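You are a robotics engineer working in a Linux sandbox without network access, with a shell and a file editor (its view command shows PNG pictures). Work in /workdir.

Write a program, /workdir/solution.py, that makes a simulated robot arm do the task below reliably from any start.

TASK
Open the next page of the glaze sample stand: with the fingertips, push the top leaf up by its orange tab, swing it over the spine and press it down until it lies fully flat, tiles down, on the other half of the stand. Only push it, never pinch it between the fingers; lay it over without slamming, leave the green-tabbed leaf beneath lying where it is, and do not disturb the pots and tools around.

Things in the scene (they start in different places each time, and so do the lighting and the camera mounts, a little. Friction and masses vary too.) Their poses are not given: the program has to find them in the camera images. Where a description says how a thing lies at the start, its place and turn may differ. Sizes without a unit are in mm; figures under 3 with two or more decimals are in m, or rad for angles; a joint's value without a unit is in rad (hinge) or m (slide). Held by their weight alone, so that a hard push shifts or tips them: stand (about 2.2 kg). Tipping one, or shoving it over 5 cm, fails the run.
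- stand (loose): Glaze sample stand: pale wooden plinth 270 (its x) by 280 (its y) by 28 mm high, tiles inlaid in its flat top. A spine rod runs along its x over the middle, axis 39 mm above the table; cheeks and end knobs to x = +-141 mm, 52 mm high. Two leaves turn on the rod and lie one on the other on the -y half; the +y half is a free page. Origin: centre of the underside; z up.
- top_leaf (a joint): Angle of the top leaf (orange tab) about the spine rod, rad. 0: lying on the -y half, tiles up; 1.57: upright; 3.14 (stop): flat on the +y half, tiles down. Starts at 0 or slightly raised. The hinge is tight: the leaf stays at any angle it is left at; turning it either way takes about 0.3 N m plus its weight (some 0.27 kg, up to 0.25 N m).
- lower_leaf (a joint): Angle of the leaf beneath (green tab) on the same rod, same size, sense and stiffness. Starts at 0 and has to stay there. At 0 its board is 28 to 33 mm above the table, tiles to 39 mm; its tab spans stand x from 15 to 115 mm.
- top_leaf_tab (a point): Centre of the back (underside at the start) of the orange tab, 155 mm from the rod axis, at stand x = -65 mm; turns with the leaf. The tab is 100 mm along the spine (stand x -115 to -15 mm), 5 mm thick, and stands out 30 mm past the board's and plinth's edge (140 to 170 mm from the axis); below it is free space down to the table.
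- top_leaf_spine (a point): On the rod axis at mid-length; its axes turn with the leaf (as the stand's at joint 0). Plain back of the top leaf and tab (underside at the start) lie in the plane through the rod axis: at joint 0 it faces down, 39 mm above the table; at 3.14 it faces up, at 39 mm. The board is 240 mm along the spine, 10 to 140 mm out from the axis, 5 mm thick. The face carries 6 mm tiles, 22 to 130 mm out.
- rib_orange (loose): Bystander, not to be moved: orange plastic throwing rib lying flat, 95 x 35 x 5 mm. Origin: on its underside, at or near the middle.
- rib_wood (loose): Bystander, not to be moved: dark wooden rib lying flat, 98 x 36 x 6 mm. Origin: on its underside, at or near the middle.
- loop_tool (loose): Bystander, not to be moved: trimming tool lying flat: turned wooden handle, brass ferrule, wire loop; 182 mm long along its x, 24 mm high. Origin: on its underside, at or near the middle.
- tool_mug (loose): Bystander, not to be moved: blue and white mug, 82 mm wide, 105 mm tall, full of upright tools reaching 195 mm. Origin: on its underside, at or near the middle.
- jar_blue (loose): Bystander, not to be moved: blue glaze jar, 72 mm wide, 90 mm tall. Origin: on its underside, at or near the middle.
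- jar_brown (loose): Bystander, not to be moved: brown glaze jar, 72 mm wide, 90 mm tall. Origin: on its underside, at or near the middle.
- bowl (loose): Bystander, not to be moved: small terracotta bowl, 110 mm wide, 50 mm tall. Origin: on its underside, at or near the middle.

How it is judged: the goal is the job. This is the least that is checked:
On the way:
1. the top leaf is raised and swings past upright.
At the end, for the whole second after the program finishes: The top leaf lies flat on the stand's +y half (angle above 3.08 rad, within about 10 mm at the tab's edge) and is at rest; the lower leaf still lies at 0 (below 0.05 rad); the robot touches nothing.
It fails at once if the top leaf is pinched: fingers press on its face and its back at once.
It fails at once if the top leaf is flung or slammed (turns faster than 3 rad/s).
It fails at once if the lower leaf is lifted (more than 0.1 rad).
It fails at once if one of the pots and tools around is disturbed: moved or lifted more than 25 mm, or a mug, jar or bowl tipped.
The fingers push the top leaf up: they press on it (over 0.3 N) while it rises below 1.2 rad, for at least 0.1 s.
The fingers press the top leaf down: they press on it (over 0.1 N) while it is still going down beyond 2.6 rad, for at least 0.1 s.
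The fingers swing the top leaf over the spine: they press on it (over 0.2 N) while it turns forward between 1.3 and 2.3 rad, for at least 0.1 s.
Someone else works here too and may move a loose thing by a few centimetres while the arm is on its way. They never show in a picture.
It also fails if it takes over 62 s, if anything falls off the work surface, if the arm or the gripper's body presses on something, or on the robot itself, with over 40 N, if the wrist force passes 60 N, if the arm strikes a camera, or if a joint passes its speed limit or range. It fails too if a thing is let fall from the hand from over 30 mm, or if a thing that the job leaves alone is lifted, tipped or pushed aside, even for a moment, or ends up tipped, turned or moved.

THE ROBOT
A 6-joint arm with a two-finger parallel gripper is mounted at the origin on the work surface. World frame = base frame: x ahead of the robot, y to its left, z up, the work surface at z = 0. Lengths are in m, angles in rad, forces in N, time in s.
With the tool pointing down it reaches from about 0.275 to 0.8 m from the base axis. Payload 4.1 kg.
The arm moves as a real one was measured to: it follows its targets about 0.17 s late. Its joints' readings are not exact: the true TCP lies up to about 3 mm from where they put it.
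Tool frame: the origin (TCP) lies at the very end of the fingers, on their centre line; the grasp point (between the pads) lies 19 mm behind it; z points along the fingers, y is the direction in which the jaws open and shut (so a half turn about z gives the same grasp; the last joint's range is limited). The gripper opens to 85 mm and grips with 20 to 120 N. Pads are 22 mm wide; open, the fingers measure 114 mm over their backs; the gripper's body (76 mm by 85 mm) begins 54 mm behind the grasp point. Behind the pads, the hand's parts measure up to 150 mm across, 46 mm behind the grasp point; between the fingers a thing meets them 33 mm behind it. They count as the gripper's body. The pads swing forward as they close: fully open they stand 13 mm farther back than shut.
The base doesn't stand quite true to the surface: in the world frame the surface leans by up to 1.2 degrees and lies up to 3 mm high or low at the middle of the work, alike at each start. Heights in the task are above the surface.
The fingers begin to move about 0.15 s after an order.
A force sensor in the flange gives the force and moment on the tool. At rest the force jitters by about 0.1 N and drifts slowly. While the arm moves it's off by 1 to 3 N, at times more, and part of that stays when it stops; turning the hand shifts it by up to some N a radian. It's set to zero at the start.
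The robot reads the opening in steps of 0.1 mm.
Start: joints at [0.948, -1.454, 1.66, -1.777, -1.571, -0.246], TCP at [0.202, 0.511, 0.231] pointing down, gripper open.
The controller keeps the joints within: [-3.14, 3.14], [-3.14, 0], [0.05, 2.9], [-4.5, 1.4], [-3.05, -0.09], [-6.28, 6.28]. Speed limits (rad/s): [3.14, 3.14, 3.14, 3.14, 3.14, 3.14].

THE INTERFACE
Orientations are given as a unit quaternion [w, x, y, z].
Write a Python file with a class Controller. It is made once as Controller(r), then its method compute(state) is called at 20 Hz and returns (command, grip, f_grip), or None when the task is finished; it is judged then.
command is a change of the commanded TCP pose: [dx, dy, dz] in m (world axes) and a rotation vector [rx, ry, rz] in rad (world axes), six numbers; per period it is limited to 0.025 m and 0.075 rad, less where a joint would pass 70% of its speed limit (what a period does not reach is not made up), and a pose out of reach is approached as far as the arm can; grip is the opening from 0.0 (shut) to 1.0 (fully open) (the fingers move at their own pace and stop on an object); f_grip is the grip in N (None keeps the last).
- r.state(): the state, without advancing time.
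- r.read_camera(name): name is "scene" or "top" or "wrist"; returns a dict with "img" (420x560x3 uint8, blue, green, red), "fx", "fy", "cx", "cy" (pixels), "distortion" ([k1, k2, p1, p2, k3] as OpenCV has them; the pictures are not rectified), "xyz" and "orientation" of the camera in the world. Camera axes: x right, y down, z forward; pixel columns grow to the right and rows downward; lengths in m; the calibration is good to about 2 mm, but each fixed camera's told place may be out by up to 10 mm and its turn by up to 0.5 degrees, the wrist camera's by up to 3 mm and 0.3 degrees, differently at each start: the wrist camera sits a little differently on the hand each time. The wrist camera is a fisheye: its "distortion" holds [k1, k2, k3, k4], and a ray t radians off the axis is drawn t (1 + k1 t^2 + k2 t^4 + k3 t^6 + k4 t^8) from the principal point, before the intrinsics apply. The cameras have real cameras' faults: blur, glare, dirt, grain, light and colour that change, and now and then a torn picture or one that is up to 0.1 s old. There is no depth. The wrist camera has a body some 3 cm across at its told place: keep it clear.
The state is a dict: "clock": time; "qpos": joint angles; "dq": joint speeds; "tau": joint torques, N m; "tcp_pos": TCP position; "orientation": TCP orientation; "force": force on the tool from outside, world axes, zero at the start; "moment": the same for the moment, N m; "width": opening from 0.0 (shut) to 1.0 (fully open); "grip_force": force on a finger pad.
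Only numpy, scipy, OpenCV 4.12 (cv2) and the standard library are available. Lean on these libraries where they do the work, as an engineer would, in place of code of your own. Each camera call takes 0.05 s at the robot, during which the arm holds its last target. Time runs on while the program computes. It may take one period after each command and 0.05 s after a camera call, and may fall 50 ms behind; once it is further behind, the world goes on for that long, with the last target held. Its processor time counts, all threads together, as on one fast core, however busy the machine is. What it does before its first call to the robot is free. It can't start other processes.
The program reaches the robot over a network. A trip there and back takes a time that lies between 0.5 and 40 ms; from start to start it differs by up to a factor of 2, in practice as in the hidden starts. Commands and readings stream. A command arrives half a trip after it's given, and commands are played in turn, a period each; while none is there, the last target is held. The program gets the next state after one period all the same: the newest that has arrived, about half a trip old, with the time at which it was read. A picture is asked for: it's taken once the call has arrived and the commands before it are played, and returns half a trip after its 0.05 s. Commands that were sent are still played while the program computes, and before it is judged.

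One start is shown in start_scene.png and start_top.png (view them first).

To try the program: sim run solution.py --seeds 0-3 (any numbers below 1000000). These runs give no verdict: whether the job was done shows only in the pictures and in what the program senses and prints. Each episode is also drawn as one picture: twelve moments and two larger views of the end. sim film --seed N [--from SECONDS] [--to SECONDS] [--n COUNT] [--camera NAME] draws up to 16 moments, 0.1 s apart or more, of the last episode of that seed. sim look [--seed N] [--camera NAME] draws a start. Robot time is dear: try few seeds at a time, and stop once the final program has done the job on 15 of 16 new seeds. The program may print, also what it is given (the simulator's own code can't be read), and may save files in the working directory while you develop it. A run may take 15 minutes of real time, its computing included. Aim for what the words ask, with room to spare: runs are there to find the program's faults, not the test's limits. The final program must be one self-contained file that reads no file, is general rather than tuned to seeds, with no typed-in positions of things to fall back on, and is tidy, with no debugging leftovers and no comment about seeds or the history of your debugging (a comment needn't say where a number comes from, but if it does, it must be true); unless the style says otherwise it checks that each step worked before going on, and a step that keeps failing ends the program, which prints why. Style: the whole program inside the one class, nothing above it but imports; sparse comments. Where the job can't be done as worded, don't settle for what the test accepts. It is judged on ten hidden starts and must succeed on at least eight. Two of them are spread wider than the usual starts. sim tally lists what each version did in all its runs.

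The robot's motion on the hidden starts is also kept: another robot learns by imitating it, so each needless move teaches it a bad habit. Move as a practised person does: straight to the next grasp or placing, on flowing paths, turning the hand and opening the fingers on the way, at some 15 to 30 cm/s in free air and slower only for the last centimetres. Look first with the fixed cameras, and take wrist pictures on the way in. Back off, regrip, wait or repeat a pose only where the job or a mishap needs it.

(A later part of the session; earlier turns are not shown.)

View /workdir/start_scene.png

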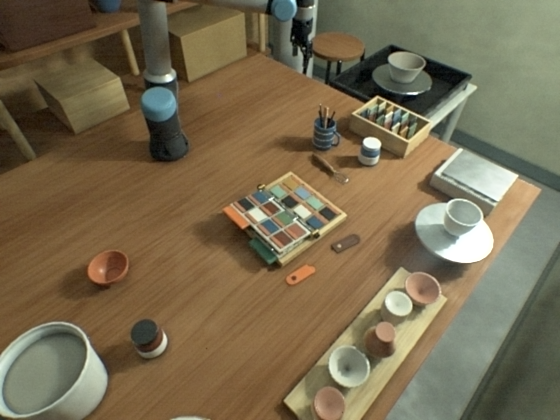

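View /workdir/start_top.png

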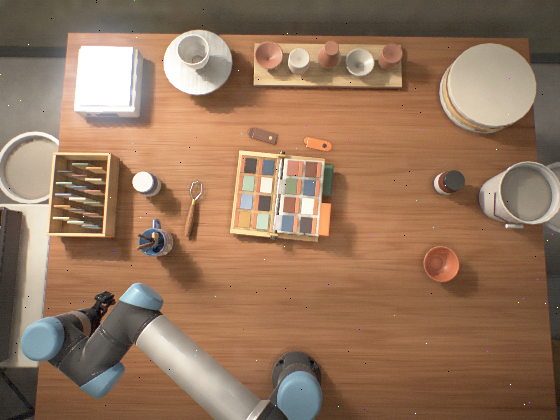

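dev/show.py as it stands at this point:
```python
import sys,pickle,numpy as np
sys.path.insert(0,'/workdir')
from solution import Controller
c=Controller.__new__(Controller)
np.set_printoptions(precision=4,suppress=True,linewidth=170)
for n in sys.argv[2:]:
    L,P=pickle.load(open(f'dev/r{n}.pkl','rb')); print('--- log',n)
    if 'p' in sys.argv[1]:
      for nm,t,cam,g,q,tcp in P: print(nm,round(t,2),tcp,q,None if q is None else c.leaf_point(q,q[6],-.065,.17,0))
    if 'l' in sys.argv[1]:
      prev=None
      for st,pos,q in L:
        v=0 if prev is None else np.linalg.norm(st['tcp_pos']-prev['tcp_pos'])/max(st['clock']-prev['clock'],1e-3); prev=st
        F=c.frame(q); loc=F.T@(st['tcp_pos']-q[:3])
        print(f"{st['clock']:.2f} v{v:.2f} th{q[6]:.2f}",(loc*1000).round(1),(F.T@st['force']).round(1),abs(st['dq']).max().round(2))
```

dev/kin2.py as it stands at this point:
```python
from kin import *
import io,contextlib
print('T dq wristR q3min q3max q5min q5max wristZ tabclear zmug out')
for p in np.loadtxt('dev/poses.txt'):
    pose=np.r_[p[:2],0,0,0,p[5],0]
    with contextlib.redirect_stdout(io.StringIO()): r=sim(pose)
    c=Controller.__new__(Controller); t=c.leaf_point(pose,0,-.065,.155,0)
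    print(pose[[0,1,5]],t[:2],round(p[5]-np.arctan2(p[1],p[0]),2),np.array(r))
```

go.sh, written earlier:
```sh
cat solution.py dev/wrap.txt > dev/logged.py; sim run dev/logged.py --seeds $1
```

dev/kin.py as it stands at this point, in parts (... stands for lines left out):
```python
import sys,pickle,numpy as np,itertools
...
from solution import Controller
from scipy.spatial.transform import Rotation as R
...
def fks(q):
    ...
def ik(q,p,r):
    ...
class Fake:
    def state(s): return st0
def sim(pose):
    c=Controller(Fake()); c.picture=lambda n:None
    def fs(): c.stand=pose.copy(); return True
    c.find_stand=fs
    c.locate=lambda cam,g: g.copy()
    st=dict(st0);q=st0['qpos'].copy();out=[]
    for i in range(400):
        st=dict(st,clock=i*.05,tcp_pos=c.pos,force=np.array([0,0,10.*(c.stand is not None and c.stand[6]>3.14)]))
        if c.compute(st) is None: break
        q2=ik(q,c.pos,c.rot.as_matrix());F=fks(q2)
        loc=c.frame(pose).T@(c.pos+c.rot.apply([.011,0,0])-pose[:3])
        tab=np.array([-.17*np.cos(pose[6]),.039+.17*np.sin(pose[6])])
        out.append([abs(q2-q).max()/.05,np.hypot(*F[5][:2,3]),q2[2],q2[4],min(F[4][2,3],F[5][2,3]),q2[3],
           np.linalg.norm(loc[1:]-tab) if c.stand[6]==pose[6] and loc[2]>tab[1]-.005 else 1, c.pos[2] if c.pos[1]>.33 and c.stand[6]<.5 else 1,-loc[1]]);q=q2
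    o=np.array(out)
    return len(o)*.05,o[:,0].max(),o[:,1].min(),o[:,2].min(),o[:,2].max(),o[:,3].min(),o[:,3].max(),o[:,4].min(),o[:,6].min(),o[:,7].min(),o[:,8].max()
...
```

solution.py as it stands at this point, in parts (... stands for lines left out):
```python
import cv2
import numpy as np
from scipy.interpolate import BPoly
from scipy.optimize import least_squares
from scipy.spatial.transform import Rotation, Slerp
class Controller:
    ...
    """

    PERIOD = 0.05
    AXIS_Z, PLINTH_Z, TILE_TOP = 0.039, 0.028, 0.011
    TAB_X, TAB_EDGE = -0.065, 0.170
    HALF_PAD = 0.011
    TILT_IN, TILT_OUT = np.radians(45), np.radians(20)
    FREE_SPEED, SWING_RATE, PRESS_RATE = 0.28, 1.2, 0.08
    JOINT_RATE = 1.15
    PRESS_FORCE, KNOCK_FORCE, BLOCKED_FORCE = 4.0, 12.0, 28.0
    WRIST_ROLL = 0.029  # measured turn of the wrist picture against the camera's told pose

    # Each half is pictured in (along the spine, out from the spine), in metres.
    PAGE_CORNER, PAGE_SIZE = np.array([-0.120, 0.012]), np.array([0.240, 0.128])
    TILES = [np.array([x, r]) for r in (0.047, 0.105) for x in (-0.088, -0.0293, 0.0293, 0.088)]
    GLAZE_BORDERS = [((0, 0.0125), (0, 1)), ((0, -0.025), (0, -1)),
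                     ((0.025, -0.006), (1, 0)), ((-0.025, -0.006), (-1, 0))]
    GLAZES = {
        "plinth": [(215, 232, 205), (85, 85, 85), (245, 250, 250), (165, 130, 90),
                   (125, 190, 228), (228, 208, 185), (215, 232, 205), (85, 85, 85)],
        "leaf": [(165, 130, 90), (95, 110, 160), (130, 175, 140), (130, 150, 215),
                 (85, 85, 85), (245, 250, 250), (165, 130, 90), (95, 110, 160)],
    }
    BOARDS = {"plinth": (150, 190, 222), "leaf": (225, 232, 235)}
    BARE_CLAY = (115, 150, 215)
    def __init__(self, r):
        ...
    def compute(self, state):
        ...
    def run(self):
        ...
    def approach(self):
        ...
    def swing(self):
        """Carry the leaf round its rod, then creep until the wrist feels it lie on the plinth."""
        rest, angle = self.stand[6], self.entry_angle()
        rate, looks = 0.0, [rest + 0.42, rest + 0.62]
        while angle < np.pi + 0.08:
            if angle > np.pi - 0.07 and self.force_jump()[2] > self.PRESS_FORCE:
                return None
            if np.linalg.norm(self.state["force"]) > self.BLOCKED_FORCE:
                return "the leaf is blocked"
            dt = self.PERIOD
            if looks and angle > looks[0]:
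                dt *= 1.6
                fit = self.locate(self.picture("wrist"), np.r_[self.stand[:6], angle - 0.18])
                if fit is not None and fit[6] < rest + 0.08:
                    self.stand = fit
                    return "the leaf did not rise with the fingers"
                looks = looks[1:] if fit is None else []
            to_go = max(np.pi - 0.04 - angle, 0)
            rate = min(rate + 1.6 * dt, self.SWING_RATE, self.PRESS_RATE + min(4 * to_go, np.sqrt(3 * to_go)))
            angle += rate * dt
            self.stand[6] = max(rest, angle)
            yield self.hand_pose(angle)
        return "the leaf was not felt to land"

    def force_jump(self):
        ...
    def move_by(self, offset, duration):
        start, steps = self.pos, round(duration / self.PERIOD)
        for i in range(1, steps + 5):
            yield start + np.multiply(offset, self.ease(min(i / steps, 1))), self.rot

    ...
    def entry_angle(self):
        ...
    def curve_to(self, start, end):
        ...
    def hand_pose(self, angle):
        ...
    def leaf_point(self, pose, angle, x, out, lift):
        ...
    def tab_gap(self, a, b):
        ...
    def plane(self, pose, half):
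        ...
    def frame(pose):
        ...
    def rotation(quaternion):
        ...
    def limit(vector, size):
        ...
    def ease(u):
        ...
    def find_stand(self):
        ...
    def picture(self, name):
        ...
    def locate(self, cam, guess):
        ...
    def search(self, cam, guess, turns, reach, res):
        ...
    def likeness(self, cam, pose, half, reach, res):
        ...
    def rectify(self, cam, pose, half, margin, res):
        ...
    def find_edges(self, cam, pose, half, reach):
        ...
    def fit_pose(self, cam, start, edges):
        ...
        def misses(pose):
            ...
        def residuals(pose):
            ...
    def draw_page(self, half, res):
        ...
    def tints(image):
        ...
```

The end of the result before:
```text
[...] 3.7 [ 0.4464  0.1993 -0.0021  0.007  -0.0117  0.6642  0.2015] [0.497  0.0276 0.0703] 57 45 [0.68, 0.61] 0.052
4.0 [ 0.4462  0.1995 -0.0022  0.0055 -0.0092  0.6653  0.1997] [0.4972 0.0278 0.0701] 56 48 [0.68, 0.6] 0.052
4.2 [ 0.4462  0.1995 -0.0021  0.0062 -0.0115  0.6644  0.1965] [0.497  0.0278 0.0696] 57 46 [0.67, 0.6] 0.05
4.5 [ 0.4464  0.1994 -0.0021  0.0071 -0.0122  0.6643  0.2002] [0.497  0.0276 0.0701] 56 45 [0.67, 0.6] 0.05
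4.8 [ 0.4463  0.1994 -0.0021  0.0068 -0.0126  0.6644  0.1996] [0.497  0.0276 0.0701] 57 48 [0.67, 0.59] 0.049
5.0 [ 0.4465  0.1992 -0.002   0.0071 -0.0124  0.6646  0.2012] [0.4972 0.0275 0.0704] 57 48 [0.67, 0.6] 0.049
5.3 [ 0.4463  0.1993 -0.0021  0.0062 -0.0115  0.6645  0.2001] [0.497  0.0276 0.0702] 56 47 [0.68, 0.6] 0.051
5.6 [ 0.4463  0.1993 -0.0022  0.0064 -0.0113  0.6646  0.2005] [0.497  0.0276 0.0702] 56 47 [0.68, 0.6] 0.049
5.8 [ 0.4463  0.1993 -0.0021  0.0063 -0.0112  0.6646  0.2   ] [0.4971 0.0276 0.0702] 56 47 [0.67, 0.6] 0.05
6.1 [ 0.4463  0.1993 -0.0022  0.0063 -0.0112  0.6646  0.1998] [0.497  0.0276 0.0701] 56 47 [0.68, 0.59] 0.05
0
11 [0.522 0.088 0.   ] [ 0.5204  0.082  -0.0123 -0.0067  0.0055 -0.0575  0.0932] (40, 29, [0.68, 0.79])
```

```bash
cd /workdir; cat > dev/sum.py <<'E'
import sys,pickle,numpy as np
sys.path.insert(0,'/workdir')
from solution import Controller
c=Controller.__new__(Controller)
np.set_printoptions(precision=3,suppress=True,linewidth=190)
for n in range(int(sys.argv[1]),int(sys.argv[2])+1):
    L,P=pickle.load(open(f'dev/r{n}.pkl','rb'))
    W=[p for p in P if p[0]=='wrist']; ok=[p for p in W if p[4] is not None]
    q=L[-1][2];F=c.frame(q);t=np.array([l[0]['clock'] for l in L]);th=np.array([l[2][6] for l in L])
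    loc=np.array([F.T@(l[0]['tcp_pos']-q[:3]) for l in L]);f=np.array([l[0]['force'] for l in L])
    k=np.argmax(np.where(th>3,f[:,2],-9)); v=np.linalg.norm(np.diff(loc,axis=0),axis=1)/np.diff(t)
    j=[np.linalg.norm(f[i]-np.median(f[max(i-13,0):i-2],0)) for i in range(4,len(f))]; j=np.r_[[0]*4,j]; e=np.argmax(th>.3)
    shift=np.array([p[4][:2]-P[0][4][:2] for p in ok])*1000
    print(n,'pose',q[[0,1,2,5]],'th0 %.2f'%th[e-12],'fits %d/%d'%(len(ok),len(W)),'lift',ok[-1][4][6].round(2),'land err mm %.1f'%(loc[k,2]*1000-42.8),'v %.3f'%v[k-3],'minz %.1f'%(loc[:e,2].min()*1000-7.8),'jump app %.1f swing %.1f'%(j[:e-8].max(),j[e-8:k-5].max()),'cmderr %.1f'%(1000*np.linalg.norm(L[-1][0]['tcp_pos']-L[-1][1])),'T %.1f'%t[-1])
    print('    vs top',shift.round().astype(int).tolist())
E
sh dev/go.sh 8; sh dev/go.sh 18-21;  python3 dev/sum.py 5 9
```

```text
seed 8: ran (10.02 s, 0.12 s of it while the program computed)
  peaks (forces smoothed over 0.04 s; joint_speed as a share of its limit): {'wrist_N': 27.93, 'joint_speed': 0.47}
  printed:
    Done: the leaf is pressed flat.
    log 5
seed 8 drawn, picture: /workdir/pics/film_9_8.png
1 run
seed 18: ran (9.78 s, 0.13 s of it while the program computed)
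  peaks (forces smoothed over 0.04 s; joint_speed as a share of its limit): {'wrist_N': 16.53, 'joint_speed': 0.41}
  printed:
    Done: the leaf is pressed flat.
    log 7
seed 19: ran (9.92 s, 0.13 s of it while the program computed)
  peaks (forces smoothed over 0.04 s; joint_speed as a share of its limit): {'wrist_N': 16.95, 'joint_speed': 0.41}
  printed:
    Done: the leaf is pressed flat.
    log 8
seed 20: ran (10.62 s, 0.13 s of it while the program computed)
  peaks (forces smoothed over 0.04 s; joint_speed as a share of its limit): {'wrist_N': 20.94, 'joint_speed': 0.36}
  printed:
    Done: the leaf is pressed flat.
    log 9
seed 21: ran (10.17 s, 0.12 s of it while the program computed)
  peaks (forces smoothed over 0.04 s; joint_speed as a share of its limit): {'wrist_N': 13.91, 'joint_speed': 0.44}
  printed:
    Done: the leaf is pressed flat.
    log 6
seed 18 drawn, picture: /workdir/pics/film_13_18.png
seed 19 drawn, picture: /workdir/pics/film_13_19.png
seed 20 drawn, picture: /workdir/pics/film_13_20.png
seed 21 drawn, picture: /workdir/pics/film_13_21.png
4 run
5 pose [ 0.446  0.2   -0.003  0.665] th0 0.20 fits 7/7 lift 0.41 land err mm -0.8 v 0.008 minz 34.8 jump app 5.0 swing 6.5 cmderr 1.3 T 8.7
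    vs top [[-1, 3], [0, 3], [0, 3], [0, 4], [1, 2], [1, 2], [1, 3]]
6 pose [ 0.595  0.     0.002 -0.813] th0 0.13 fits 7/7 lift 0.37 land err mm -2.2 v 0.009 minz 21.9 jump app 2.5 swing 6.6 cmderr 1.2 T 8.9
    vs top [[-7, -10], [-8, -11], [-8, -12], [-9, -12], [-9, -12], [-8, -10], [-8, -10]]
7 pose [ 0.576  0.105 -0.001 -0.509] th0 0.20 fits 7/7 lift 0.4 land err mm -0.2 v 0.008 minz 34.0 jump app 2.0 swing 7.9 cmderr 1.2 T 8.5
    vs top [[-3, -7], [-3, -9], [-2, -10], [-3, -10], [-2, -9], [-1, -7], [-2, -8]]
8 pose [ 0.612  0.082 -0.    -0.709] th0 0.06 fits 7/7 lift 0.29 land err mm -0.5 v 0.007 minz 10.6 jump app 3.1 swing 8.0 cmderr 1.2 T 8.6
    vs top [[-8, -12], [-8, -12], [-8, -12], [-8, -12], [-8, -12], [-8, -11], [-8, -11]]
9 pose [ 0.58  -0.045 -0.002 -0.067] th0 0.09 fits 7/7 lift 0.31 land err mm 0.3 v 0.007 minz 16.2 jump app 3.9 swing 5.2 cmderr 1.2 T 9.3
    vs top [[4, 7], [3, 7], [3, 7], [3, 7], [3, 7], [2, 8], [3, 9]]
```

```bash
cd /workdir; python3 dev/show.py l 5 | sed -n '25,200p'; sim film --seed 8 --from 3.6 --to 9 --n 16 --camera scene
```

View /workdir/pics/film_9_8.png

View /workdir/pics/film_13_21.png

```text
1.38 v0.26 th0.19 [  4.4 182.2 239.3] [ 1.  -2.3 -1.4] 1.26
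1.43 v0.25 th0.19 [  4.5 169.6 239. ] [ 0.3 -0.9 -1.4] 1.24
1.48 v0.24 th0.19 [  4.6 157.5 238.8] [-0.1 -2.3 -1.1] 1.21
1.53 v0.23 th0.19 [  4.6 145.9 238.4] [ 1.4 -1.6 -1.8] 1.18
1.58 v0.22 th0.19 [  4.6 134.7 238. ] [ 1.8 -2.  -2.1] 1.14
1.63 v0.21 th0.19 [  4.5 124.1 237.5] [ 0.9 -2.6 -2.1] 1.1
1.68 v0.21 th0.19 [  4.3 113.7 237. ] [ 1.1 -1.5 -1.4] 1.11
1.73 v0.21 th0.19 [  4.1 103.1 236.3] [ 1.7 -1.8 -2.2] 1.18
1.78 v0.23 th0.19 [  3.8  91.7 235.6] [ 2.2 -1.8 -2.3] 1.29
1.89 v0.25 th0.19 [  2.3  63.6 233.7] [ 1.6 -4.1 -2.7] 1.11
1.94 v0.21 th0.19 [  1.3  52.4 233.1] [ 2.7 -2.  -1.6] 1.19
1.99 v0.23 th0.19 [  0.4  40.5 232.2] [ 1.9 -2.6 -2.7] 1.28
2.04 v0.25 th0.19 [ -0.6  27.8 230.8] [ 2.1 -3.1 -3.3] 1.3
2.09 v0.26 th0.19 [ -1.7  14.9 229.1] [ 2.5 -2.8 -3.6] 1.29
2.20 v0.26 th0.19 [ -4.7 -13.  224.7] [ 2.9 -5.8 -3.7] 0.99
2.25 v0.21 th0.19 [ -6.3 -23.3 223.1] [ 3.6 -2.8 -3.4] 1.01
2.30 v0.22 th0.19 [ -7.9 -34.2 221.1] [ 3.  -3.6 -3. ] 1.06
2.35 v0.24 th0.19 [ -9.5 -45.9 218.5] [ 3.7 -4.  -3.5] 1.08
2.40 v0.26 th0.19 [-11.4 -58.2 215.4] [ 4.5 -3.6 -4.2] 1.1
2.51 v0.27 th0.19 [-15.9 -86.2 206.2] [ 4.  -6.3 -5.9] 0.87
2.56 v0.23 th0.19 [-18.  -96.7 202.1] [ 4.5 -2.9 -3.9] 0.9
2.61 v0.25 th0.19 [ -20.4 -108.2  197.4] [ 3.9 -4.3 -4.6] 0.92
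2.66 v0.27 th0.19 [ -23.1 -120.2  191.8] [ 4.7 -4.1 -4.9] 0.89
2.71 v0.28 th0.19 [ -26.1 -132.2  185.6] [ 4.6 -4.1 -4.6] 0.85
2.83 v0.28 th0.19 [ -33.7 -158.9  168.6] [ 4.6 -6.  -6.2] 0.57
2.88 v0.22 th0.18 [ -36.4 -167.4  162.2] [ 4.6 -3.8 -3.7] 0.57
2.92 v0.24 th0.18 [ -39.5 -176.2  154.2] [ 5.1 -4.1 -5.2] 0.56
2.98 v0.26 th0.18 [ -42.9 -184.6  144.6] [ 4.8 -4.4 -4.7] 0.51
3.02 v0.27 th0.18 [ -46.3 -191.8  133.9] [ 4.1 -4.7 -4.7] 0.44
3.13 v0.25 th0.18 [ -53.3 -201.9  109.9] [ 4.1 -4.9 -7.1] 0.29
3.18 v0.19 th0.18 [ -55.4 -204.1  101.2] [ 5.3 -4.8 -4.8] 0.29
3.23 v0.18 th0.18 [ -57.4 -205.    92.4] [ 5.4 -5.  -6. ] 0.33
3.28 v0.18 th0.17 [ -59.1 -204.6   83.8] [ 5.3 -4.7 -6.6] 0.34
3.33 v0.16 th0.17 [ -60.6 -203.3   76. ] [ 5.7 -5.  -5.8] 0.34
3.44 v0.14 th0.18 [ -62.9 -197.5   62.1] [ 5.5 -3.6 -6.4] 0.26
3.49 v0.10 th0.19 [ -63.6 -194.8   57.9] [ 5.4 -5.  -5.4] 0.25
3.54 v0.10 th0.19 [ -64.1 -191.7   54.2] [ 5.2 -4.5 -6.6] 0.23
3.59 v0.09 th0.20 [ -64.4 -188.4   51.3] [ 5.3 -4.9 -5.6] 0.21
3.64 v0.08 th0.20 [ -64.6 -185.2   49.1] [ 5.3 -4.4 -5.7] 0.19
3.69 v0.07 th0.20 [ -64.8 -181.9   47.4] [ 5.8 -4.9 -6. ] 0.2
3.74 v0.07 th0.20 [ -64.9 -178.6   46. ] [ 5.5 -4.9 -5.6] 0.18
3.79 v0.06 th0.20 [ -64.9 -175.5   44.9] [ 5.8 -4.7 -5.5] 0.16
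3.84 v0.06 th0.20 [ -65.  -172.8   44.1] [ 5.6 -5.2 -5.7] 0.14
3.89 v0.05 th0.20 [ -65.  -170.4   43.5] [ 5.5 -4.5 -5.5] 0.13
3.94 v0.04 th0.20 [ -65.  -168.2   43.1] [ 5.7 -4.8 -6. ] 0.11
3.99 v0.04 th0.20 [ -65.  -166.3   42.7] [ 5.4 -4.7 -5.4] 0.09
4.04 v0.03 th0.20 [ -65.  -164.9   42.6] [ 5.2 -4.1 -6. ] 0.06
4.09 v0.02 th0.20 [ -65.  -164.1   42.9] [ 5.3 -4.  -6. ] 0.03
4.14 v0.02 th0.20 [ -65.  -163.4   43.6] [ 5.2 -4.4 -6.2] 0.04
4.19 v0.03 th0.23 [ -65.  -163.    44.8] [ 5.3 -4.4 -6.3] 0.06
4.24 v0.04 th0.25 [ -65.  -162.5   46.7] [ 5.  -4.7 -6.6] 0.09
4.29 v0.05 th0.29 [ -65.  -162.    49.2] [ 5.6 -4.9 -6.5] 0.11
4.34 v0.06 th0.32 [ -65.  -161.4   52.4] [ 5.9 -4.4 -6.8] 0.14
4.39 v0.08 th0.36 [ -65.  -160.6   56.1] [ 5.9 -4.6 -9.2] 0.15
4.44 v0.09 th0.41 [ -65.  -159.6   60.5] [ 5.7 -6.2 -9.3] 0.18
4.49 v0.10 th0.45 [ -65.  -158.3   65.6] [ 5.3 -7.1 -9.1] 0.2
4.54 v0.12 th0.51 [ -65.  -156.7   71.3] [ 6.  -6.9 -8.8] 0.22
4.59 v0.13 th0.56 [ -65.  -154.6   77.5] [ 5.9 -7.8 -7.7] 0.24
4.64 v0.15 th0.62 [ -64.9 -152.1   84.4] [ 5.8 -9.4 -7.5] 0.27
4.69 v0.16 th0.72 [ -64.9 -149.    91.7] [  6.1 -10.2  -7. ] 0.29
4.81 v0.16 th0.78 [ -64.8 -140.5  108.5] [ 5.5 -8.7 -6.3] 0.23
4.86 v0.13 th0.84 [ -64.9 -136.9  114.2] [  5.9 -11.5  -6.1] 0.28
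4.91 v0.17 th0.90 [ -64.9 -131.9  121.2] [  5.4 -10.4  -5.7] 0.34
4.96 v0.19 th0.96 [ -64.9 -126.1  128.7] [ 4.5 -8.3 -5.7] 0.35
5.01 v0.19 th1.02 [ -64.8 -119.8  135.8] [ 4.2 -9.1 -6. ] 0.35
5.06 v0.19 th1.08 [ -64.8 -113.1  142.5] [ 4.6 -9.1 -5.5] 0.35
5.11 v0.19 th1.14 [ -64.8 -106.   148.6] [ 4.5 -8.3 -5.9] 0.35
5.16 v0.19 th1.20 [-64.8 -98.6 154.2] [ 5.5 -9.3 -5.3] 0.35
5.21 v0.18 th1.26 [-64.7 -91.  159.3] [ 4.7 -8.8 -5. ] 0.36
5.26 v0.18 th1.32 [-64.7 -83.1 163.9] [ 5.2 -8.3 -5. ] 0.37
5.31 v0.18 th1.38 [-64.7 -74.9 168. ] [ 4.8 -8.4 -4.5] 0.38
5.36 v0.18 th1.44 [-64.7 -66.5 171.6] [ 4.3 -8.6 -4.5] 0.39
5.41 v0.18 th1.50 [-64.7 -58.  174.7] [ 5.  -8.8 -3.8] 0.4
5.46 v0.18 th1.56 [-64.6 -49.3 177.4] [ 5.  -8.2 -3.7] 0.4
5.51 v0.18 th1.62 [-64.6 -40.5 179.4] [ 4.8 -8.  -3.9] 0.41
5.56 v0.18 th1.68 [-64.6 -31.6 181. ] [ 4.7 -7.8 -3.5] 0.41
5.61 v0.18 th1.74 [-64.6 -22.6 182. ] [ 4.6 -8.3 -3.1] 0.41
5.66 v0.18 th1.80 [-64.6 -13.6 182.5] [ 4.2 -7.7 -3.4] 0.4
5.71 v0.18 th1.86 [-64.6  -4.7 182.4] [ 4.6 -7.4 -3.2] 0.4
5.76 v0.18 th1.92 [-64.6   4.2 181.8] [ 4.8 -7.2 -2.7] 0.43
5.81 v0.18 th1.98 [-64.6  13.1 180.7] [ 5.8 -7.1 -2.1] 0.47
5.86 v0.18 th2.04 [-64.6  21.8 179. ] [ 5.2 -7.2 -2. ] 0.5
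5.91 v0.18 th2.10 [-64.6  30.4 176.9] [ 4.9 -6.5 -1.8] 0.54
5.96 v0.18 th2.16 [-64.6  38.8 174.2] [ 5.3 -6.5 -2.3] 0.57
6.01 v0.18 th2.22 [-64.6  47.1 171.1] [ 5.6 -6.3 -1.3] 0.59
6.06 v0.18 th2.28 [-64.6  55.1 167.5] [ 4.6 -6.4 -1.9] 0.62
6.11 v0.18 th2.34 [-64.6  62.9 163.5] [ 4.5 -6.3 -1. ] 0.64
6.16 v0.18 th2.40 [-64.6  70.5 159. ] [ 5.6 -5.6 -1.2] 0.66
6.21 v0.18 th2.46 [-64.6  77.8 154.1] [ 4.6 -5.  -0.8] 0.68
6.26 v0.18 th2.52 [-64.6  84.8 148.8] [ 5.1 -4.8 -0.8] 0.7
6.31 v0.18 th2.58 [-64.6  91.4 143. ] [ 5.7 -4.7 -1.4] 0.71
6.36 v0.18 th2.64 [-64.6  97.7 136.9] [ 5.8 -5.2 -1.8] 0.73
6.41 v0.18 th2.70 [-64.6 103.6 130.4] [ 4.9 -5.6 -1. ] 0.74
6.46 v0.18 th2.76 [-64.6 109.1 123.6] [ 5.  -5.  -1.3] 0.74
6.51 v0.18 th2.81 [-64.7 114.2 116.3] [ 4.5 -5.4 -1.1] 0.75
6.56 v0.17 th2.86 [-64.7 118.8 108.9] [ 5.  -4.7 -1.9] 0.74
6.61 v0.17 th2.91 [-64.7 122.9 101.4] [ 4.8 -5.2 -1.5] 0.71
6.66 v0.16 th2.95 [-64.8 126.4  94.2] [ 4.3 -5.5 -1.9] 0.66
6.71 v0.15 th2.99 [-64.8 129.2  87.4] [ 5.3 -6.9 -2.1] 0.6
6.76 v0.14 th3.01 [-64.8 131.6  81.1] [ 5.8 -5.8 -2. ] 0.54
6.81 v0.12 th3.03 [-64.8 133.5  75.3] [ 4.5 -6.  -2.1] 0.48
6.86 v0.11 th3.05 [-64.8 135.   70.1] [ 4.9 -6.4 -1.6] 0.41
6.91 v0.09 th3.07 [-64.9 136.1  65.6] [ 5.2 -6.1 -1.9] 0.34
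6.96 v0.08 th3.08 [-64.9 137.   61.8] [ 5.3 -5.8 -1.4] 0.28
7.01 v0.06 th3.09 [-64.9 137.6  58.7] [ 5.7 -5.7 -1.5] 0.23
7.06 v0.05 th3.09 [-65.  138.1  56.1] [ 5.3 -5.9 -2.3] 0.19
7.11 v0.04 th3.10 [-65.  138.4  54. ] [ 5.6 -6.2 -1.3] 0.15
7.16 v0.03 th3.10 [-64.9 138.6  52.4] [ 5.3 -6.3 -1.7] 0.12
7.21 v0.03 th3.11 [-64.9 138.8  51. ] [ 5.2 -6.1 -1.6] 0.1
7.26 v0.02 th3.11 [-64.9 139.   49.9] [ 5.4 -6.2 -2.3] 0.08
7.31 v0.02 th3.12 [-64.9 139.1  49. ] [ 5.7 -5.9 -1.7] 0.06
7.36 v0.02 th3.12 [-64.9 139.1  48.2] [ 5.  -6.2 -1.3] 0.05
7.41 v0.01 th3.12 [-64.9 139.2  47.6] [ 4.5 -6.2 -1.3] 0.05
7.46 v0.01 th3.13 [-64.9 139.3  47. ] [ 5.1 -6.2 -1. ] 0.04
7.51 v0.01 th3.13 [-64.9 139.3  46.4] [ 5.4 -6.2 -1. ] 0.04
7.56 v0.01 th3.14 [-64.9 139.4  45.9] [ 5.3 -5.8 -1. ] 0.04
7.61 v0.01 th3.14 [-64.9 139.4  45.4] [ 5.5 -5.7 -0.9] 0.04
7.66 v0.01 th3.14 [-64.9 139.4  44.9] [ 5.5 -5.4 -1. ] 0.04
7.71 v0.01 th3.15 [-64.9 139.5  44.3] [ 5.2 -5.4 -1.1] 0.04
7.76 v0.01 th3.15 [-64.9 139.5  43.8] [ 5.5 -5.5 -1. ] 0.04
7.81 v0.01 th3.16 [-64.9 139.5  43.3] [ 5.4 -6.  -1.2] 0.04
7.86 v0.01 th3.16 [-64.9 139.6  42.8] [ 4.6 -6.5  2. ] 0.04
7.91 v0.01 th3.16 [-64.8 139.5  42.4] [ 1.1 -7.  11.6] 0.03
7.96 v0.01 th3.16 [-64.7 139.5  42.1] [-3.3 -6.9 22. ] 0.03
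8.01 v0.00 th3.16 [-64.6 139.5  42. ] [-5.4 -7.5 26.6] 0.0
8.06 v0.01 th3.16 [-64.7 139.5  42.2] [-1.9 -7.2 14.8] 0.05
8.11 v0.02 th3.16 [-64.9 139.6  43.2] [ 5.2 -4.7 -2.9] 0.13
8.16 v0.04 th3.16 [-65.  139.8  45.4] [ 5.3 -5.4 -3.8] 0.21
8.21 v0.07 th3.16 [-65.  139.8  48.8] [ 4.5 -5.2 -3.5] 0.28
8.26 v0.09 th3.16 [-64.9 139.8  53.2] [ 5.2 -5.1 -4.2] 0.33
8.31 v0.10 th3.16 [-64.8 139.7  58.4] [ 5.4 -5.2 -2.7] 0.37
8.36 v0.11 th3.16 [-64.6 139.7  63.9] [ 5.8 -4.5 -3.4] 0.38
8.41 v0.11 th3.16 [-64.5 139.7  69.6] [ 5.5 -5.3 -3.3] 0.37
8.46 v0.11 th3.16 [-64.4 139.6  75. ] [ 5.9 -4.8 -3.1] 0.34
8.51 v0.10 th3.16 [-64.3 139.6  79.8] [ 5.2 -4.8 -2.6] 0.29
8.56 v0.08 th3.16 [-64.2 139.6  83.7] [ 4.8 -4.7 -2.5] 0.22
8.61 v0.06 th3.16 [-64.2 139.6  86.5] [ 5.8 -5.1 -2. ] 0.15
8.66 v0.03 th3.16 [-64.2 139.6  88.2] [ 5.5 -4.6 -2.4] 0.09
8.71 v0.02 th3.16 [-64.3 139.7  89.2] [ 5.6 -5.  -2.9] 0.05
picture: /workdir/pics/part_0_8.png
```

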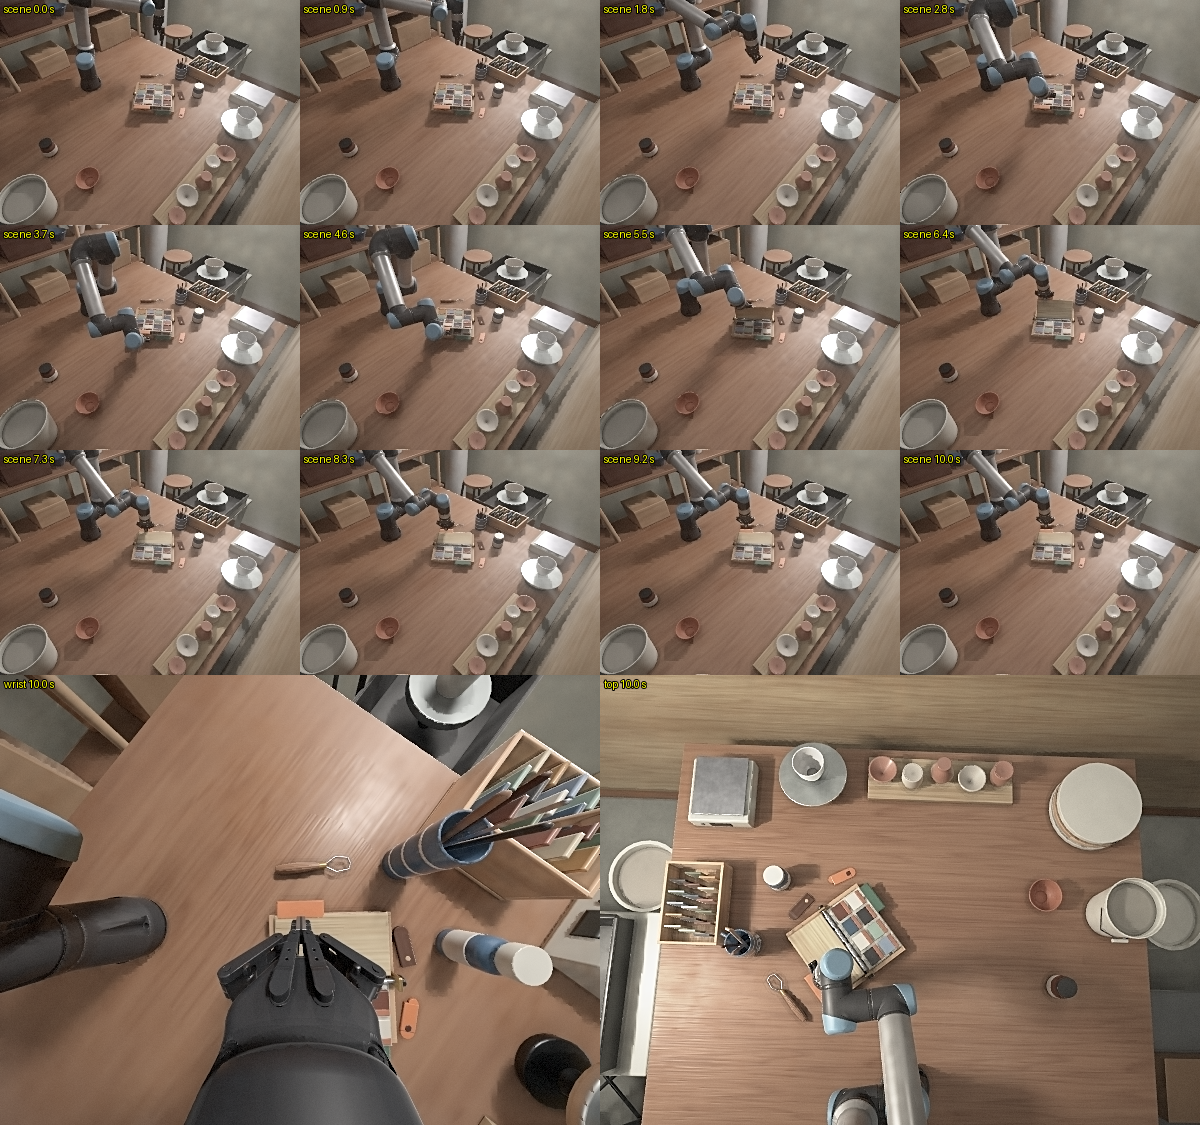

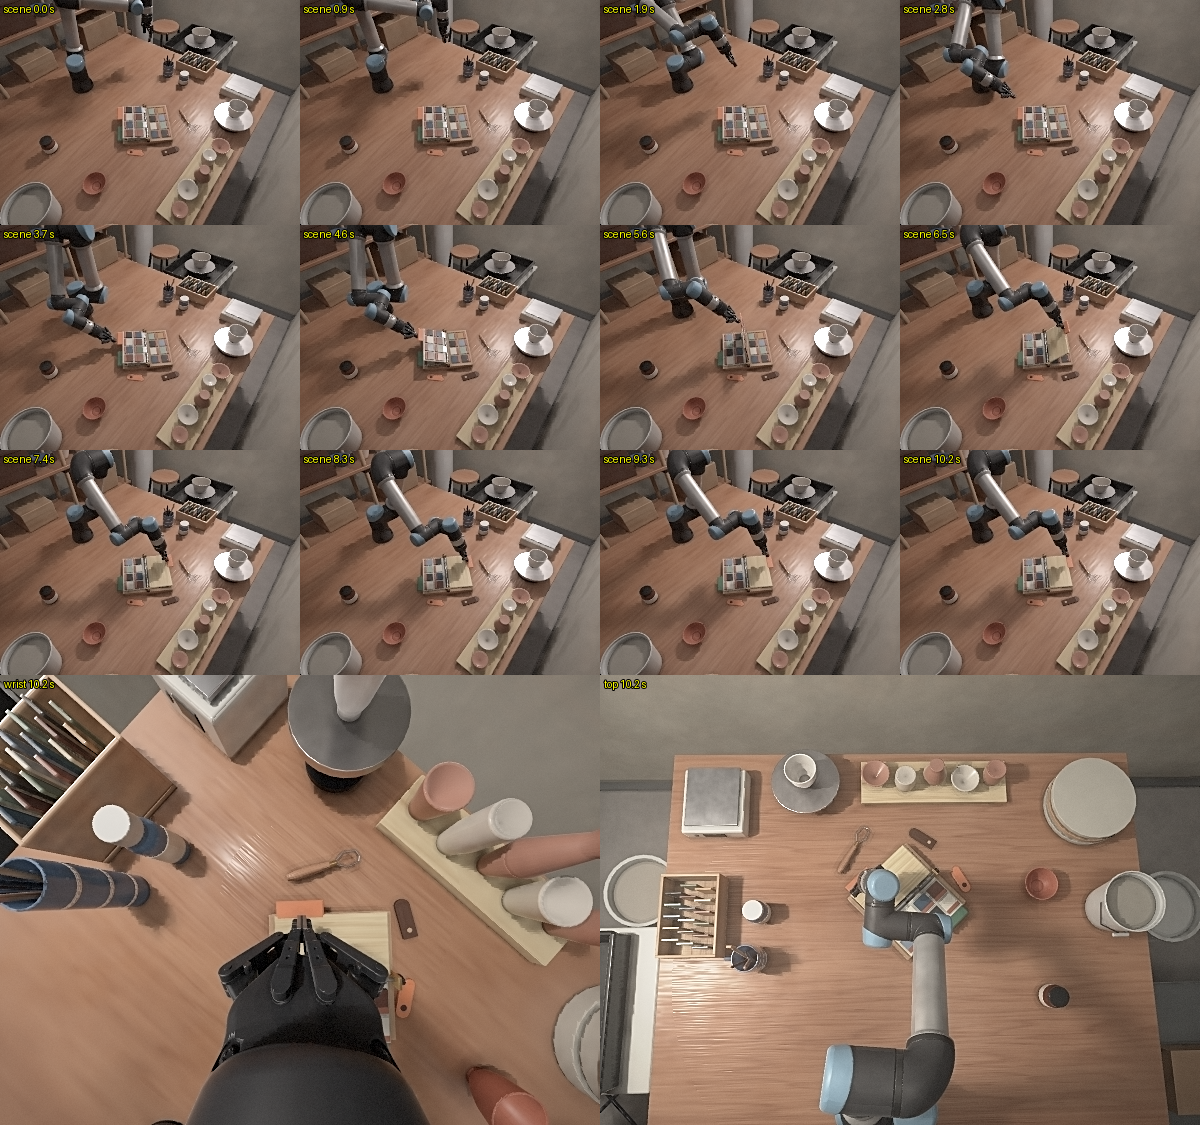

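```bash
cd /workdir; python3 - <<'E'
s=open('solution.py').read()
def rep(a,b):
    global s
    assert s.count(a)==1,a
    s=s.replace(a,b)
rep("0.28, 1.2, 0.08","0.28, 1.2, 0.06")
rep("4.0, 12.0, 28.0","3.0, 12.0, 28.0")
rep("np.pi + 0.08:","np.pi + 0.06:")
rep("angle > np.pi - 0.07 and","angle > np.pi - 0.05 and")
rep("np.pi - 0.04 - angle","np.pi - 0.025 - angle")
rep('''        start, steps = self.pos, round(duration / self.PERIOD)
''','''        """Starts from where the hand really is, which at once relieves any push."""
        start, steps = np.array(self.state["tcp_pos"]), round(duration / self.PERIOD)
''')
open('solution.py','w').write(s)
E
cat > dev/inj.txt <<'E'
Logged=Controller
class Controller(Logged):
    moved=False; tries=0
    def approach(s):
        s.tries+=1
        return (yield from super().approach())
    def picture(s,n):
        c=super().picture(n)
        if MODE=='shift':
            if s.stand is not None and np.linalg.norm(s.state['tcp_pos']-s.leaf_point(s.stand,0,-.065,.155,0))<.2: s.moved=True
            if not s.moved: c['xyz']=c['xyz']+OFF
        elif s.tries<2 and not s.moved: c['xyz']=c['xyz']+OFF
        return c
    def move_by(s,*a):
        s.moved=True
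        return super().move_by(*a)
E
(cat solution.py dev/wrap.txt; echo "MODE='shift';OFF=np.array([.025,.04,0])"; cat dev/inj.txt) > dev/inj1.py; sim run dev/inj1.py --seeds 3
(cat solution.py dev/wrap.txt; echo "MODE='miss';OFF=np.array([0,-.028,0])"; cat dev/inj.txt) > dev/inj2.py; sim run dev/inj2.py --seeds 7
python3 dev/sum.py 10 11; python3 dev/show.py p 10 11
for i in $(seq 40 99); do f=$(sim look --seed $i --camera top | awk '{print $2}'); cp $f dev/top_$i.png; done
sed 's/range(2,40)/range(40,100)/' dev/off.py > dev/off2.py; OMP_NUM_THREADS=1 python3 dev/off2.py | tail -60 > dev/o.txt; grep None dev/o.txt; grep -v None dev/o.txt | sed 's/.*\] \[\(.*\)\] (.*/\1/' > dev/poses.txt
sed -i 's/tcp_pos=c.pos,force/tcp_pos=c.pos,dq=(q-qp)\/.05,force/; s/out=\[\]$/out=[];qp=q/; s/;q=q2$/;qp=q;q=q2/' dev/kin.py; python3 dev/kin2.py
```

```text
seed 3: ran (11.08 s, 0.12 s of it while the program computed)
  peaks (forces smoothed over 0.04 s; joint_speed as a share of its limit): {'wrist_N': 12.64, 'joint_speed': 0.36}
  printed:
    Done: the leaf is pressed flat.
    log 10
seed 3 drawn, picture: /workdir/pics/film_14_3.png
1 run
seed 7: ran (14.39 s, 0.28 s of it while the program computed)
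  peaks (forces smoothed over 0.04 s; joint_speed as a share of its limit): {'wrist_N': 13.23, 'joint_speed': 0.38}
  printed:
    Backing off: the leaf did not rise with the fingers.
    Done: the leaf is pressed flat.
    log 11
seed 7 drawn, picture: /workdir/pics/film_15_7.png
1 run
10 pose [ 0.57  -0.095 -0.     0.209] th0 0.04 fits 7/8 lift 0.26 land err mm -0.6 v 0.008 minz 6.3 jump app 3.5 swing 5.0 cmderr 1.3 T 9.8
    vs top [[1, 6], [-24, -34], [-25, -34], [-25, -34], [-25, -33], [-25, -34], [-25, -34]]
11 pose [ 0.486  0.022 -0.002  0.011] th0 0.05 fits 12/12 lift 0.3 land err mm -0.5 v 0.008 minz 10.8 jump app 3.7 swing 4.3 cmderr 0.9 T 13.1
    vs top [[1, 0], [1, 0], [1, 0], [1, 1], [0, 1], [-1, 2], [0, 2], [0, 29], [0, 30], [-1, 29], [-2, 29], [0, 30]]
--- log 10
top 0.0 [0.2024 0.5114 0.2313] [ 0.5949 -0.061   0.0026  0.0018 -0.0024  0.2081  0.0379] [ 0.5663 -0.2407  0.0476]
scene 0.0 [0.2024 0.5114 0.2313] [ 0.5954 -0.0552 -0.003   0.0024  0.0044  0.2212  0.0606] [ 0.5695 -0.2351  0.046 ]
wrist 2.58 [0.466  0.0271 0.2251] None None
wrist 2.89 [ 0.4993 -0.0478  0.2125] [ 0.596  -0.0549 -0.0014  0.0016 -0.0068  0.2112  0.0606] [ 0.5677 -0.2345  0.0475]
wrist 3.21 [ 0.5292 -0.1212  0.1923] [ 0.571  -0.0945 -0.001  -0.006  -0.0087  0.2159  0.0606] [ 0.5434 -0.2739  0.0492]
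wrist 3.52 [ 0.5498 -0.2003  0.1604] [ 0.5702 -0.0949 -0.0009 -0.0027 -0.0146  0.2102  0.0184] [ 0.5415 -0.2746  0.0413]
wrist 3.83 [ 0.553  -0.2778  0.1141] [ 0.5702 -0.0948 -0.0017  0.0076 -0.015   0.2067  0.049 ] [ 0.5408 -0.2747  0.0439]
wrist 4.14 [ 0.5519 -0.3033  0.0701] [ 0.5698 -0.0936 -0.0002 -0.0044 -0.0133  0.2085  0.0122] [ 0.5408 -0.2732  0.0413]
wrist 4.45 [ 0.547  -0.2957  0.0305] [ 0.57   -0.0951 -0.0001  0.0005 -0.0089  0.2149  0.0367] [ 0.5423 -0.2749  0.0449]
wrist 5.61 [ 0.5384 -0.2631  0.0639] [ 0.57   -0.0952  0.0018 -0.0074 -0.0136  0.2133  0.2621] [ 0.5401 -0.2688  0.0857]
--- log 11
top 0.0 [0.2024 0.5114 0.2313] [ 0.4863 -0.0077 -0.0002 -0.0007 -0.0124  0.0154  0.0461] [ 0.4234 -0.1785  0.046 ]
scene 0.0 [0.2024 0.5114 0.2313] [ 0.4811  0.0019 -0.0005  0.0122  0.0094  0.0191  0.0858] [ 0.4198 -0.1693  0.0515]
wrist 2.3 [0.396  0.0973 0.2282] [ 0.4876 -0.0075  0.0003  0.0012 -0.0065  0.0178  0.0858] [ 0.4253 -0.178   0.0533]
wrist 2.61 [0.4189 0.0202 0.2162] [ 0.4875 -0.0075 -0.001  -0.0035 -0.0109  0.0141  0.0858] [ 0.4243 -0.1776  0.0525]
wrist 2.92 [ 0.4341 -0.0586  0.1959] [ 0.487  -0.0074 -0.0009 -0.0074 -0.0152  0.0119  0.0325] [ 0.4234 -0.1778  0.0439]
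wrist 3.23 [ 0.4392 -0.1337  0.1633] [ 0.4868 -0.0071 -0.0022 -0.0066 -0.0154  0.011   0.0512] [ 0.423  -0.1773  0.0456]
wrist 3.54 [ 0.4347 -0.1935  0.1109] [ 0.4863 -0.0065 -0.0023 -0.0086 -0.0172  0.0126  0.0541] [ 0.4227 -0.1766  0.0463]
wrist 3.86 [ 0.4269 -0.2086  0.053 ] [ 0.4854 -0.0062 -0.0029  0.0081 -0.0122  0.0112  0.0875] [ 0.4217 -0.1767  0.0487]
wrist 5.22 [ 0.4222 -0.1641  0.0658] [ 0.4859 -0.0062 -0.0007 -0.0044 -0.0136  0.0115  0.0558] [ 0.4222 -0.1764  0.0477]
top 6.38 [ 0.422  -0.2265  0.129 ] [ 0.4865  0.0202 -0.0007 -0.0007 -0.0132  0.0159  0.0455] [ 0.4236 -0.1506  0.0453]
scene 6.38 [ 0.422  -0.2265  0.129 ] [ 0.481   0.03   -0.0006  0.0123  0.0091  0.0186  0.085 ] [ 0.4197 -0.1412  0.0513]
wrist 6.67 [ 0.4219 -0.2273  0.1298] [ 0.4866  0.0215 -0.0016 -0.005  -0.0132  0.0104  0.0549] [ 0.4228 -0.1487  0.0468]
wrist 6.99 [ 0.4234 -0.2299  0.1296] [ 0.4867  0.0218 -0.0019 -0.0077 -0.0162  0.0115  0.0532] [ 0.4229 -0.1483  0.0465]
wrist 7.3 [ 0.4241 -0.2156  0.0758] [ 0.4858  0.0218 -0.0027  0.0039 -0.0122  0.0118  0.0804] [ 0.4221 -0.1486  0.0485]
wrist 7.61 [ 0.4238 -0.1852  0.0344] [ 0.4848  0.0209 -0.002   0.0091 -0.0127  0.0094  0.0934] [ 0.4207 -0.1494  0.0505]
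wrist 8.88 [ 0.4217 -0.1362  0.0695] [ 0.4861  0.022  -0.001  -0.007  -0.0192  0.0126  0.2993] [ 0.4215 -0.1406  0.088 ]
T dq wristR q3min q3max q5min q5max wristZ tabclear zmug out
[ 0.608 -0.057 -0.401] [ 0.488 -0.174] -0.31 [ 8.45   1.277  0.351  1.663  2.147 -1.571 -0.867  0.206  0.015  0.231  0.195]
[ 0.548  0.029 -0.004] [ 0.482 -0.126] -0.06 [ 8.35   1.493  0.384  1.663  2.129 -1.571 -0.991  0.206  0.015  0.231  0.196]
[0.527 0.059 0.157] [ 0.487 -0.104] 0.05 [ 8.3    1.586  0.399  1.617  2.188 -1.571 -1.044  0.206  0.016  0.231  0.196]
[ 0.514 -0.077  0.136] [ 0.47  -0.239] 0.28 [ 8.7    1.216  0.373  1.371  2.228 -1.571 -1.154  0.206  0.015  0.231  0.196]
[ 0.526 -0.12   0.543] [ 0.551 -0.287] 0.77 [ 8.95   1.328  0.404  0.643  2.163 -1.571 -1.246  0.206  0.016  0.231  0.195]
[ 0.541 -0.05  -0.184] [ 0.448 -0.191] -0.09 [ 8.5    1.339  0.355  1.663  2.141 -1.571 -0.981  0.206  0.015  0.231  0.195]
[ 0.532 -0.046  0.067] [ 0.477 -0.205] 0.15 [ 8.6    1.264  0.376  1.486  2.185 -1.571 -1.087  0.206  0.015  0.231  0.195]
[0.638 0.123 0.173] [ 0.601 -0.041] -0.02 [ 8.25   1.474  0.432  1.4    1.958 -1.571 -0.956  0.206  0.016  0.231  0.197]
[ 0.566  0.044 -0.021] [ 0.498 -0.109] -0.1 [ 8.3    1.506  0.388  1.663  2.072 -1.571 -0.963  0.206  0.016  0.231  0.196]
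[ 0.572 -0.008  0.213] [ 0.541 -0.173] 0.23 [ 8.55   1.256  0.402  1.286  2.087 -1.571 -1.098  0.206  0.014  0.231  0.196]
[0.538 0.051 0.681] [ 0.585 -0.111] 0.59 [ 8.5    1.463  0.445  0.904  2.172 -1.571 -1.208  0.206  0.015  0.231  0.197]
[ 0.515 -0.104 -0.383] [ 0.397 -0.223] -0.18 [ 8.55   1.318  0.324  1.663  2.181 -1.571 -0.956  0.206  0.015  0.231  0.194]
[ 0.479 -0.024 -0.123] [ 0.395 -0.17 ] -0.07 [ 8.45   1.5    0.349  1.663  2.309 -1.571 -1.03   0.206  0.014  0.231  0.195]
[0.525 0.102 0.52 ] [ 0.545 -0.065] 0.33 [ 8.3    1.647  0.438  1.262  2.19  -1.571 -1.157  0.206  0.016  0.231  0.197]
[ 0.486 -0.032  0.262] [ 0.463 -0.198] 0.33 [ 8.6    1.326  0.386  1.409  2.31  -1.571 -1.167  0.206  0.015  0.231  0.196]
[ 0.621 -0.035 -0.227] [ 0.523 -0.172] -0.17 [ 8.5    1.237  0.372  1.663  2.093 -1.571 -0.909  0.206  0.015  0.231  0.196]
[ 0.609 -0.041  0.12 ] [ 0.564 -0.203] 0.19 [ 8.65   1.13   0.396  1.22   2.022 -1.571 -1.062  0.206  0.014  0.231  0.196]
[ 0.671  0.015 -0.247] [ 0.57 -0.12] -0.27 [ 8.4    1.238  0.388  1.663  2.069 -1.571 -0.857  0.206  0.015  0.231  0.197]
[ 0.544 -0.013 -0.37 ] [ 0.428 -0.133] -0.35 [ 8.3    1.545  0.341  1.663  2.178 -1.571 -0.887  0.206  0.014  0.231  0.195]
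[0.606 0.126 0.155] [ 0.566 -0.038] -0.05 [ 8.2    1.551  0.424  1.526  1.977 -1.571 -0.957  0.206  0.015  0.231  0.197]
[0.529 0.036 0.524] [ 0.55  -0.131] 0.46 [ 8.5    1.441  0.428  1.12   2.201 -1.571 -1.184  0.206  0.015  0.231  0.197]
[0.545 0.091 0.203] [ 0.513 -0.074] 0.04 [ 8.25   1.611  0.411  1.572  2.128 -1.571 -1.028  0.206  0.016  0.231  0.197]
[ 0.481 -0.027  0.069] [ 0.427 -0.186] 0.12 [ 8.5    1.427  0.368  1.641  2.318 -1.571 -1.109  0.206  0.016  0.231  0.196]
[ 0.548  0.088 -0.115] [ 0.465 -0.058] -0.27 [ 8.1    1.673  0.38   1.663  2.095 -1.571 -0.906  0.206  0.016  0.231  0.196]
[ 0.649  0.096 -0.108] [ 0.568 -0.051] -0.25 [ 8.2    1.423  0.406  1.662  2.032 -1.571 -0.866  0.206  0.016  0.231  0.198]
[ 0.599  0.02  -0.301] [ 0.491 -0.108] -0.33 [ 8.25   1.454  0.366  1.663  2.126 -1.571 -0.864  0.206  0.016  0.231  0.196]
[ 0.675  0.03  -0.177] [ 0.584 -0.111] -0.22 [ 8.4    1.248  0.397  1.634  2.046 -1.571 -0.87   0.206  0.015  0.231  0.197]
[ 0.571 -0.129 -0.494] [ 0.44  -0.235] -0.27 [ 8.6    1.179  0.326  1.663  2.186 -1.571 -0.891  0.206  0.014  0.231  0.194]
[0.53  0.161 0.114] [0.483 0.   ] -0.18 [ 8.     1.706  0.41   1.662  2.099 -1.571 -0.939  0.206  0.016  0.231  0.197]
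[ 0.564 -0.049  0.039] [ 0.505 -0.207] 0.13 [ 8.6    1.188  0.379  1.435  2.097 -1.571 -1.057  0.206  0.014  0.231  0.196]
[0.644 0.032 0.003] [ 0.579 -0.123] -0.05 [ 8.45   1.288  0.405  1.461  2.017 -1.571 -0.947  0.206  0.015  0.231  0.196]
[ 0.638 -0.077  0.329] [ 0.627 -0.245] 0.45 [ 8.9    1.429  0.412  0.605  1.98  -1.571 -1.169  0.206  0.016  0.231  0.195]
[ 0.555 -0.096 -0.323] [ 0.445 -0.222] -0.15 [ 8.6    1.211  0.34   1.663  2.149 -1.571 -0.945  0.206  0.014  0.231  0.195]
[0.636 0.01  0.786] [ 0.7   -0.145] 0.77 [    20.    213112.227      0.133   -314.101  11011.929     -3.123     21.429     -0.633      0.084      0.231      0.168]
[0.614 0.107 0.354] [ 0.606 -0.061] 0.18 [ 8.35   1.466  0.439  1.185  1.942 -1.571 -1.053  0.206  0.015  0.231  0.197]
[ 0.498 -0.051 -0.054] [ 0.425 -0.202] 0.05 [ 8.55   1.345  0.357  1.663  2.264 -1.571 -1.063  0.206  0.015  0.231  0.195]
[0.53  0.01  0.049] [ 0.473 -0.148] 0.03 [ 8.4    1.426  0.382  1.637  2.187 -1.571 -1.038  0.206  0.014  0.231  0.196]
[ 0.686 -0.066 -0.18 ] [ 0.595 -0.207] -0.08 [ 8.7    1.02   0.385  1.397  2.057 -1.571 -0.914  0.206  0.015  0.231  0.196]
[0.588 0.07  0.289] [ 0.57  -0.097] 0.17 [ 8.4    1.436  0.424  1.298  2.029 -1.571 -1.064  0.206  0.015  0.231  0.197]
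[ 0.479 -0.052 -0.095] [ 0.4 -0.2] 0.01 [ 8.55   1.371  0.348  1.663  2.309 -1.571 -1.062  0.206  0.014  0.231  0.195]
[ 0.612 -0.13  -0.179] [ 0.521 -0.271] 0.03 [ 8.8    1.084  0.36   1.409  2.098 -1.571 -0.986  0.206  0.015  0.231  0.195]
[0.642 0.054 0.466] [ 0.654 -0.113] 0.38 [ 8.6    1.303  0.444  0.743  1.914 -1.571 -1.136  0.206  0.014  0.231  0.195]
[ 0.608 -0.031  0.221] [ 0.579 -0.197] 0.27 [ 8.7    1.147  0.406  1.098  2.    -1.571 -1.101  0.206  0.014  0.231  0.195]
[ 0.441 -0.145 -0.051] [ 0.368 -0.297] 0.27 [ 8.85   1.276  0.33   1.539  2.364 -1.571 -1.167  0.206  0.014  0.231  0.195]
[0.633 0.193 0.613] [0.669 0.029] 0.32 [ 8.25   1.596  0.476  0.782  1.844 -1.571 -1.099  0.206  0.017  0.231  0.197]
[ 0.512 -0.071 -0.429] [ 0.388 -0.185] -0.29 [ 8.4    1.517  0.321  1.663  2.202 -1.571 -0.923  0.206  0.016  0.231  0.194]
[ 0.657  0.013 -0.137] [ 0.572 -0.132] -0.16 [ 8.45   1.246  0.394  1.585  2.047 -1.571 -0.9    0.206  0.015  0.231  0.197]
[ 0.529  0.045 -0.03 ] [ 0.459 -0.108] -0.12 [ 8.3    1.575  0.379  1.663  2.171 -1.571 -0.979  0.206  0.014  0.231  0.196]
[ 0.593  0.106 -0.099] [ 0.513 -0.041] -0.28 [ 8.1    1.579  0.395  1.663  2.061 -1.571 -0.881  0.206  0.016  0.231  0.197]
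[ 0.635  0.003 -0.164] [ 0.546 -0.139] -0.17 [ 8.45   1.27   0.385  1.656  2.066 -1.571 -0.904  0.206  0.014  0.231  0.196]
[ 0.603  0.05  -0.407] [ 0.482 -0.066] -0.49 [ 8.1    1.489  0.358  1.663  2.196 -1.571 -0.819  0.206  0.015  0.231  0.196]
[ 0.573 -0.009 -0.381] [ 0.455 -0.128] -0.37 [ 8.3    1.475  0.348  1.663  2.166 -1.571 -0.866  0.206  0.014  0.231  0.195]
[ 0.661 -0.13   0.145] [ 0.619 -0.293] 0.34 [ 9.05   1.33   0.394  0.683  2.02  -1.571 -1.104  0.206  0.014  0.231  0.194]
[0.673 0.068 0.191] [ 0.639 -0.097] 0.09 [ 8.5    1.26   0.43   1.151  1.955 -1.571 -0.991  0.206  0.014  0.231  0.196]
[ 0.538  0.134 -0.01 ] [ 0.472 -0.021] -0.25 [ 8.     1.614  0.394  1.663  2.087 -1.571 -0.913  0.206  0.014  0.231  0.197]
[ 0.672  0.131 -0.203] [ 0.578 -0.008] -0.4 [ 8.1    1.387  0.408  1.625  2.046 -1.571 -0.818  0.206  0.015  0.231  0.199]
[0.608 0.019 0.147] [ 0.567 -0.144] 0.12 [ 8.5    1.303  0.408  1.33   2.003 -1.571 -1.031  0.206  0.015  0.231  0.196]
[0.481 0.035 0.559] [ 0.508 -0.131] 0.49 [ 8.5    1.498  0.404  1.245  2.32  -1.571 -1.196  0.206  0.014  0.231  0.198]
[ 0.711  0.084 -0.151] [ 0.623 -0.06 ] -0.27 [ 8.3    1.228  0.414  1.549  2.013 -1.571 -0.843  0.206  0.017  0.231  0.198]
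[0.624 0.144 0.365] [ 0.618 -0.024] 0.14 [ 8.3    1.5    0.448  1.194  1.915 -1.571 -1.026  0.206  0.014  0.231  0.197]
```

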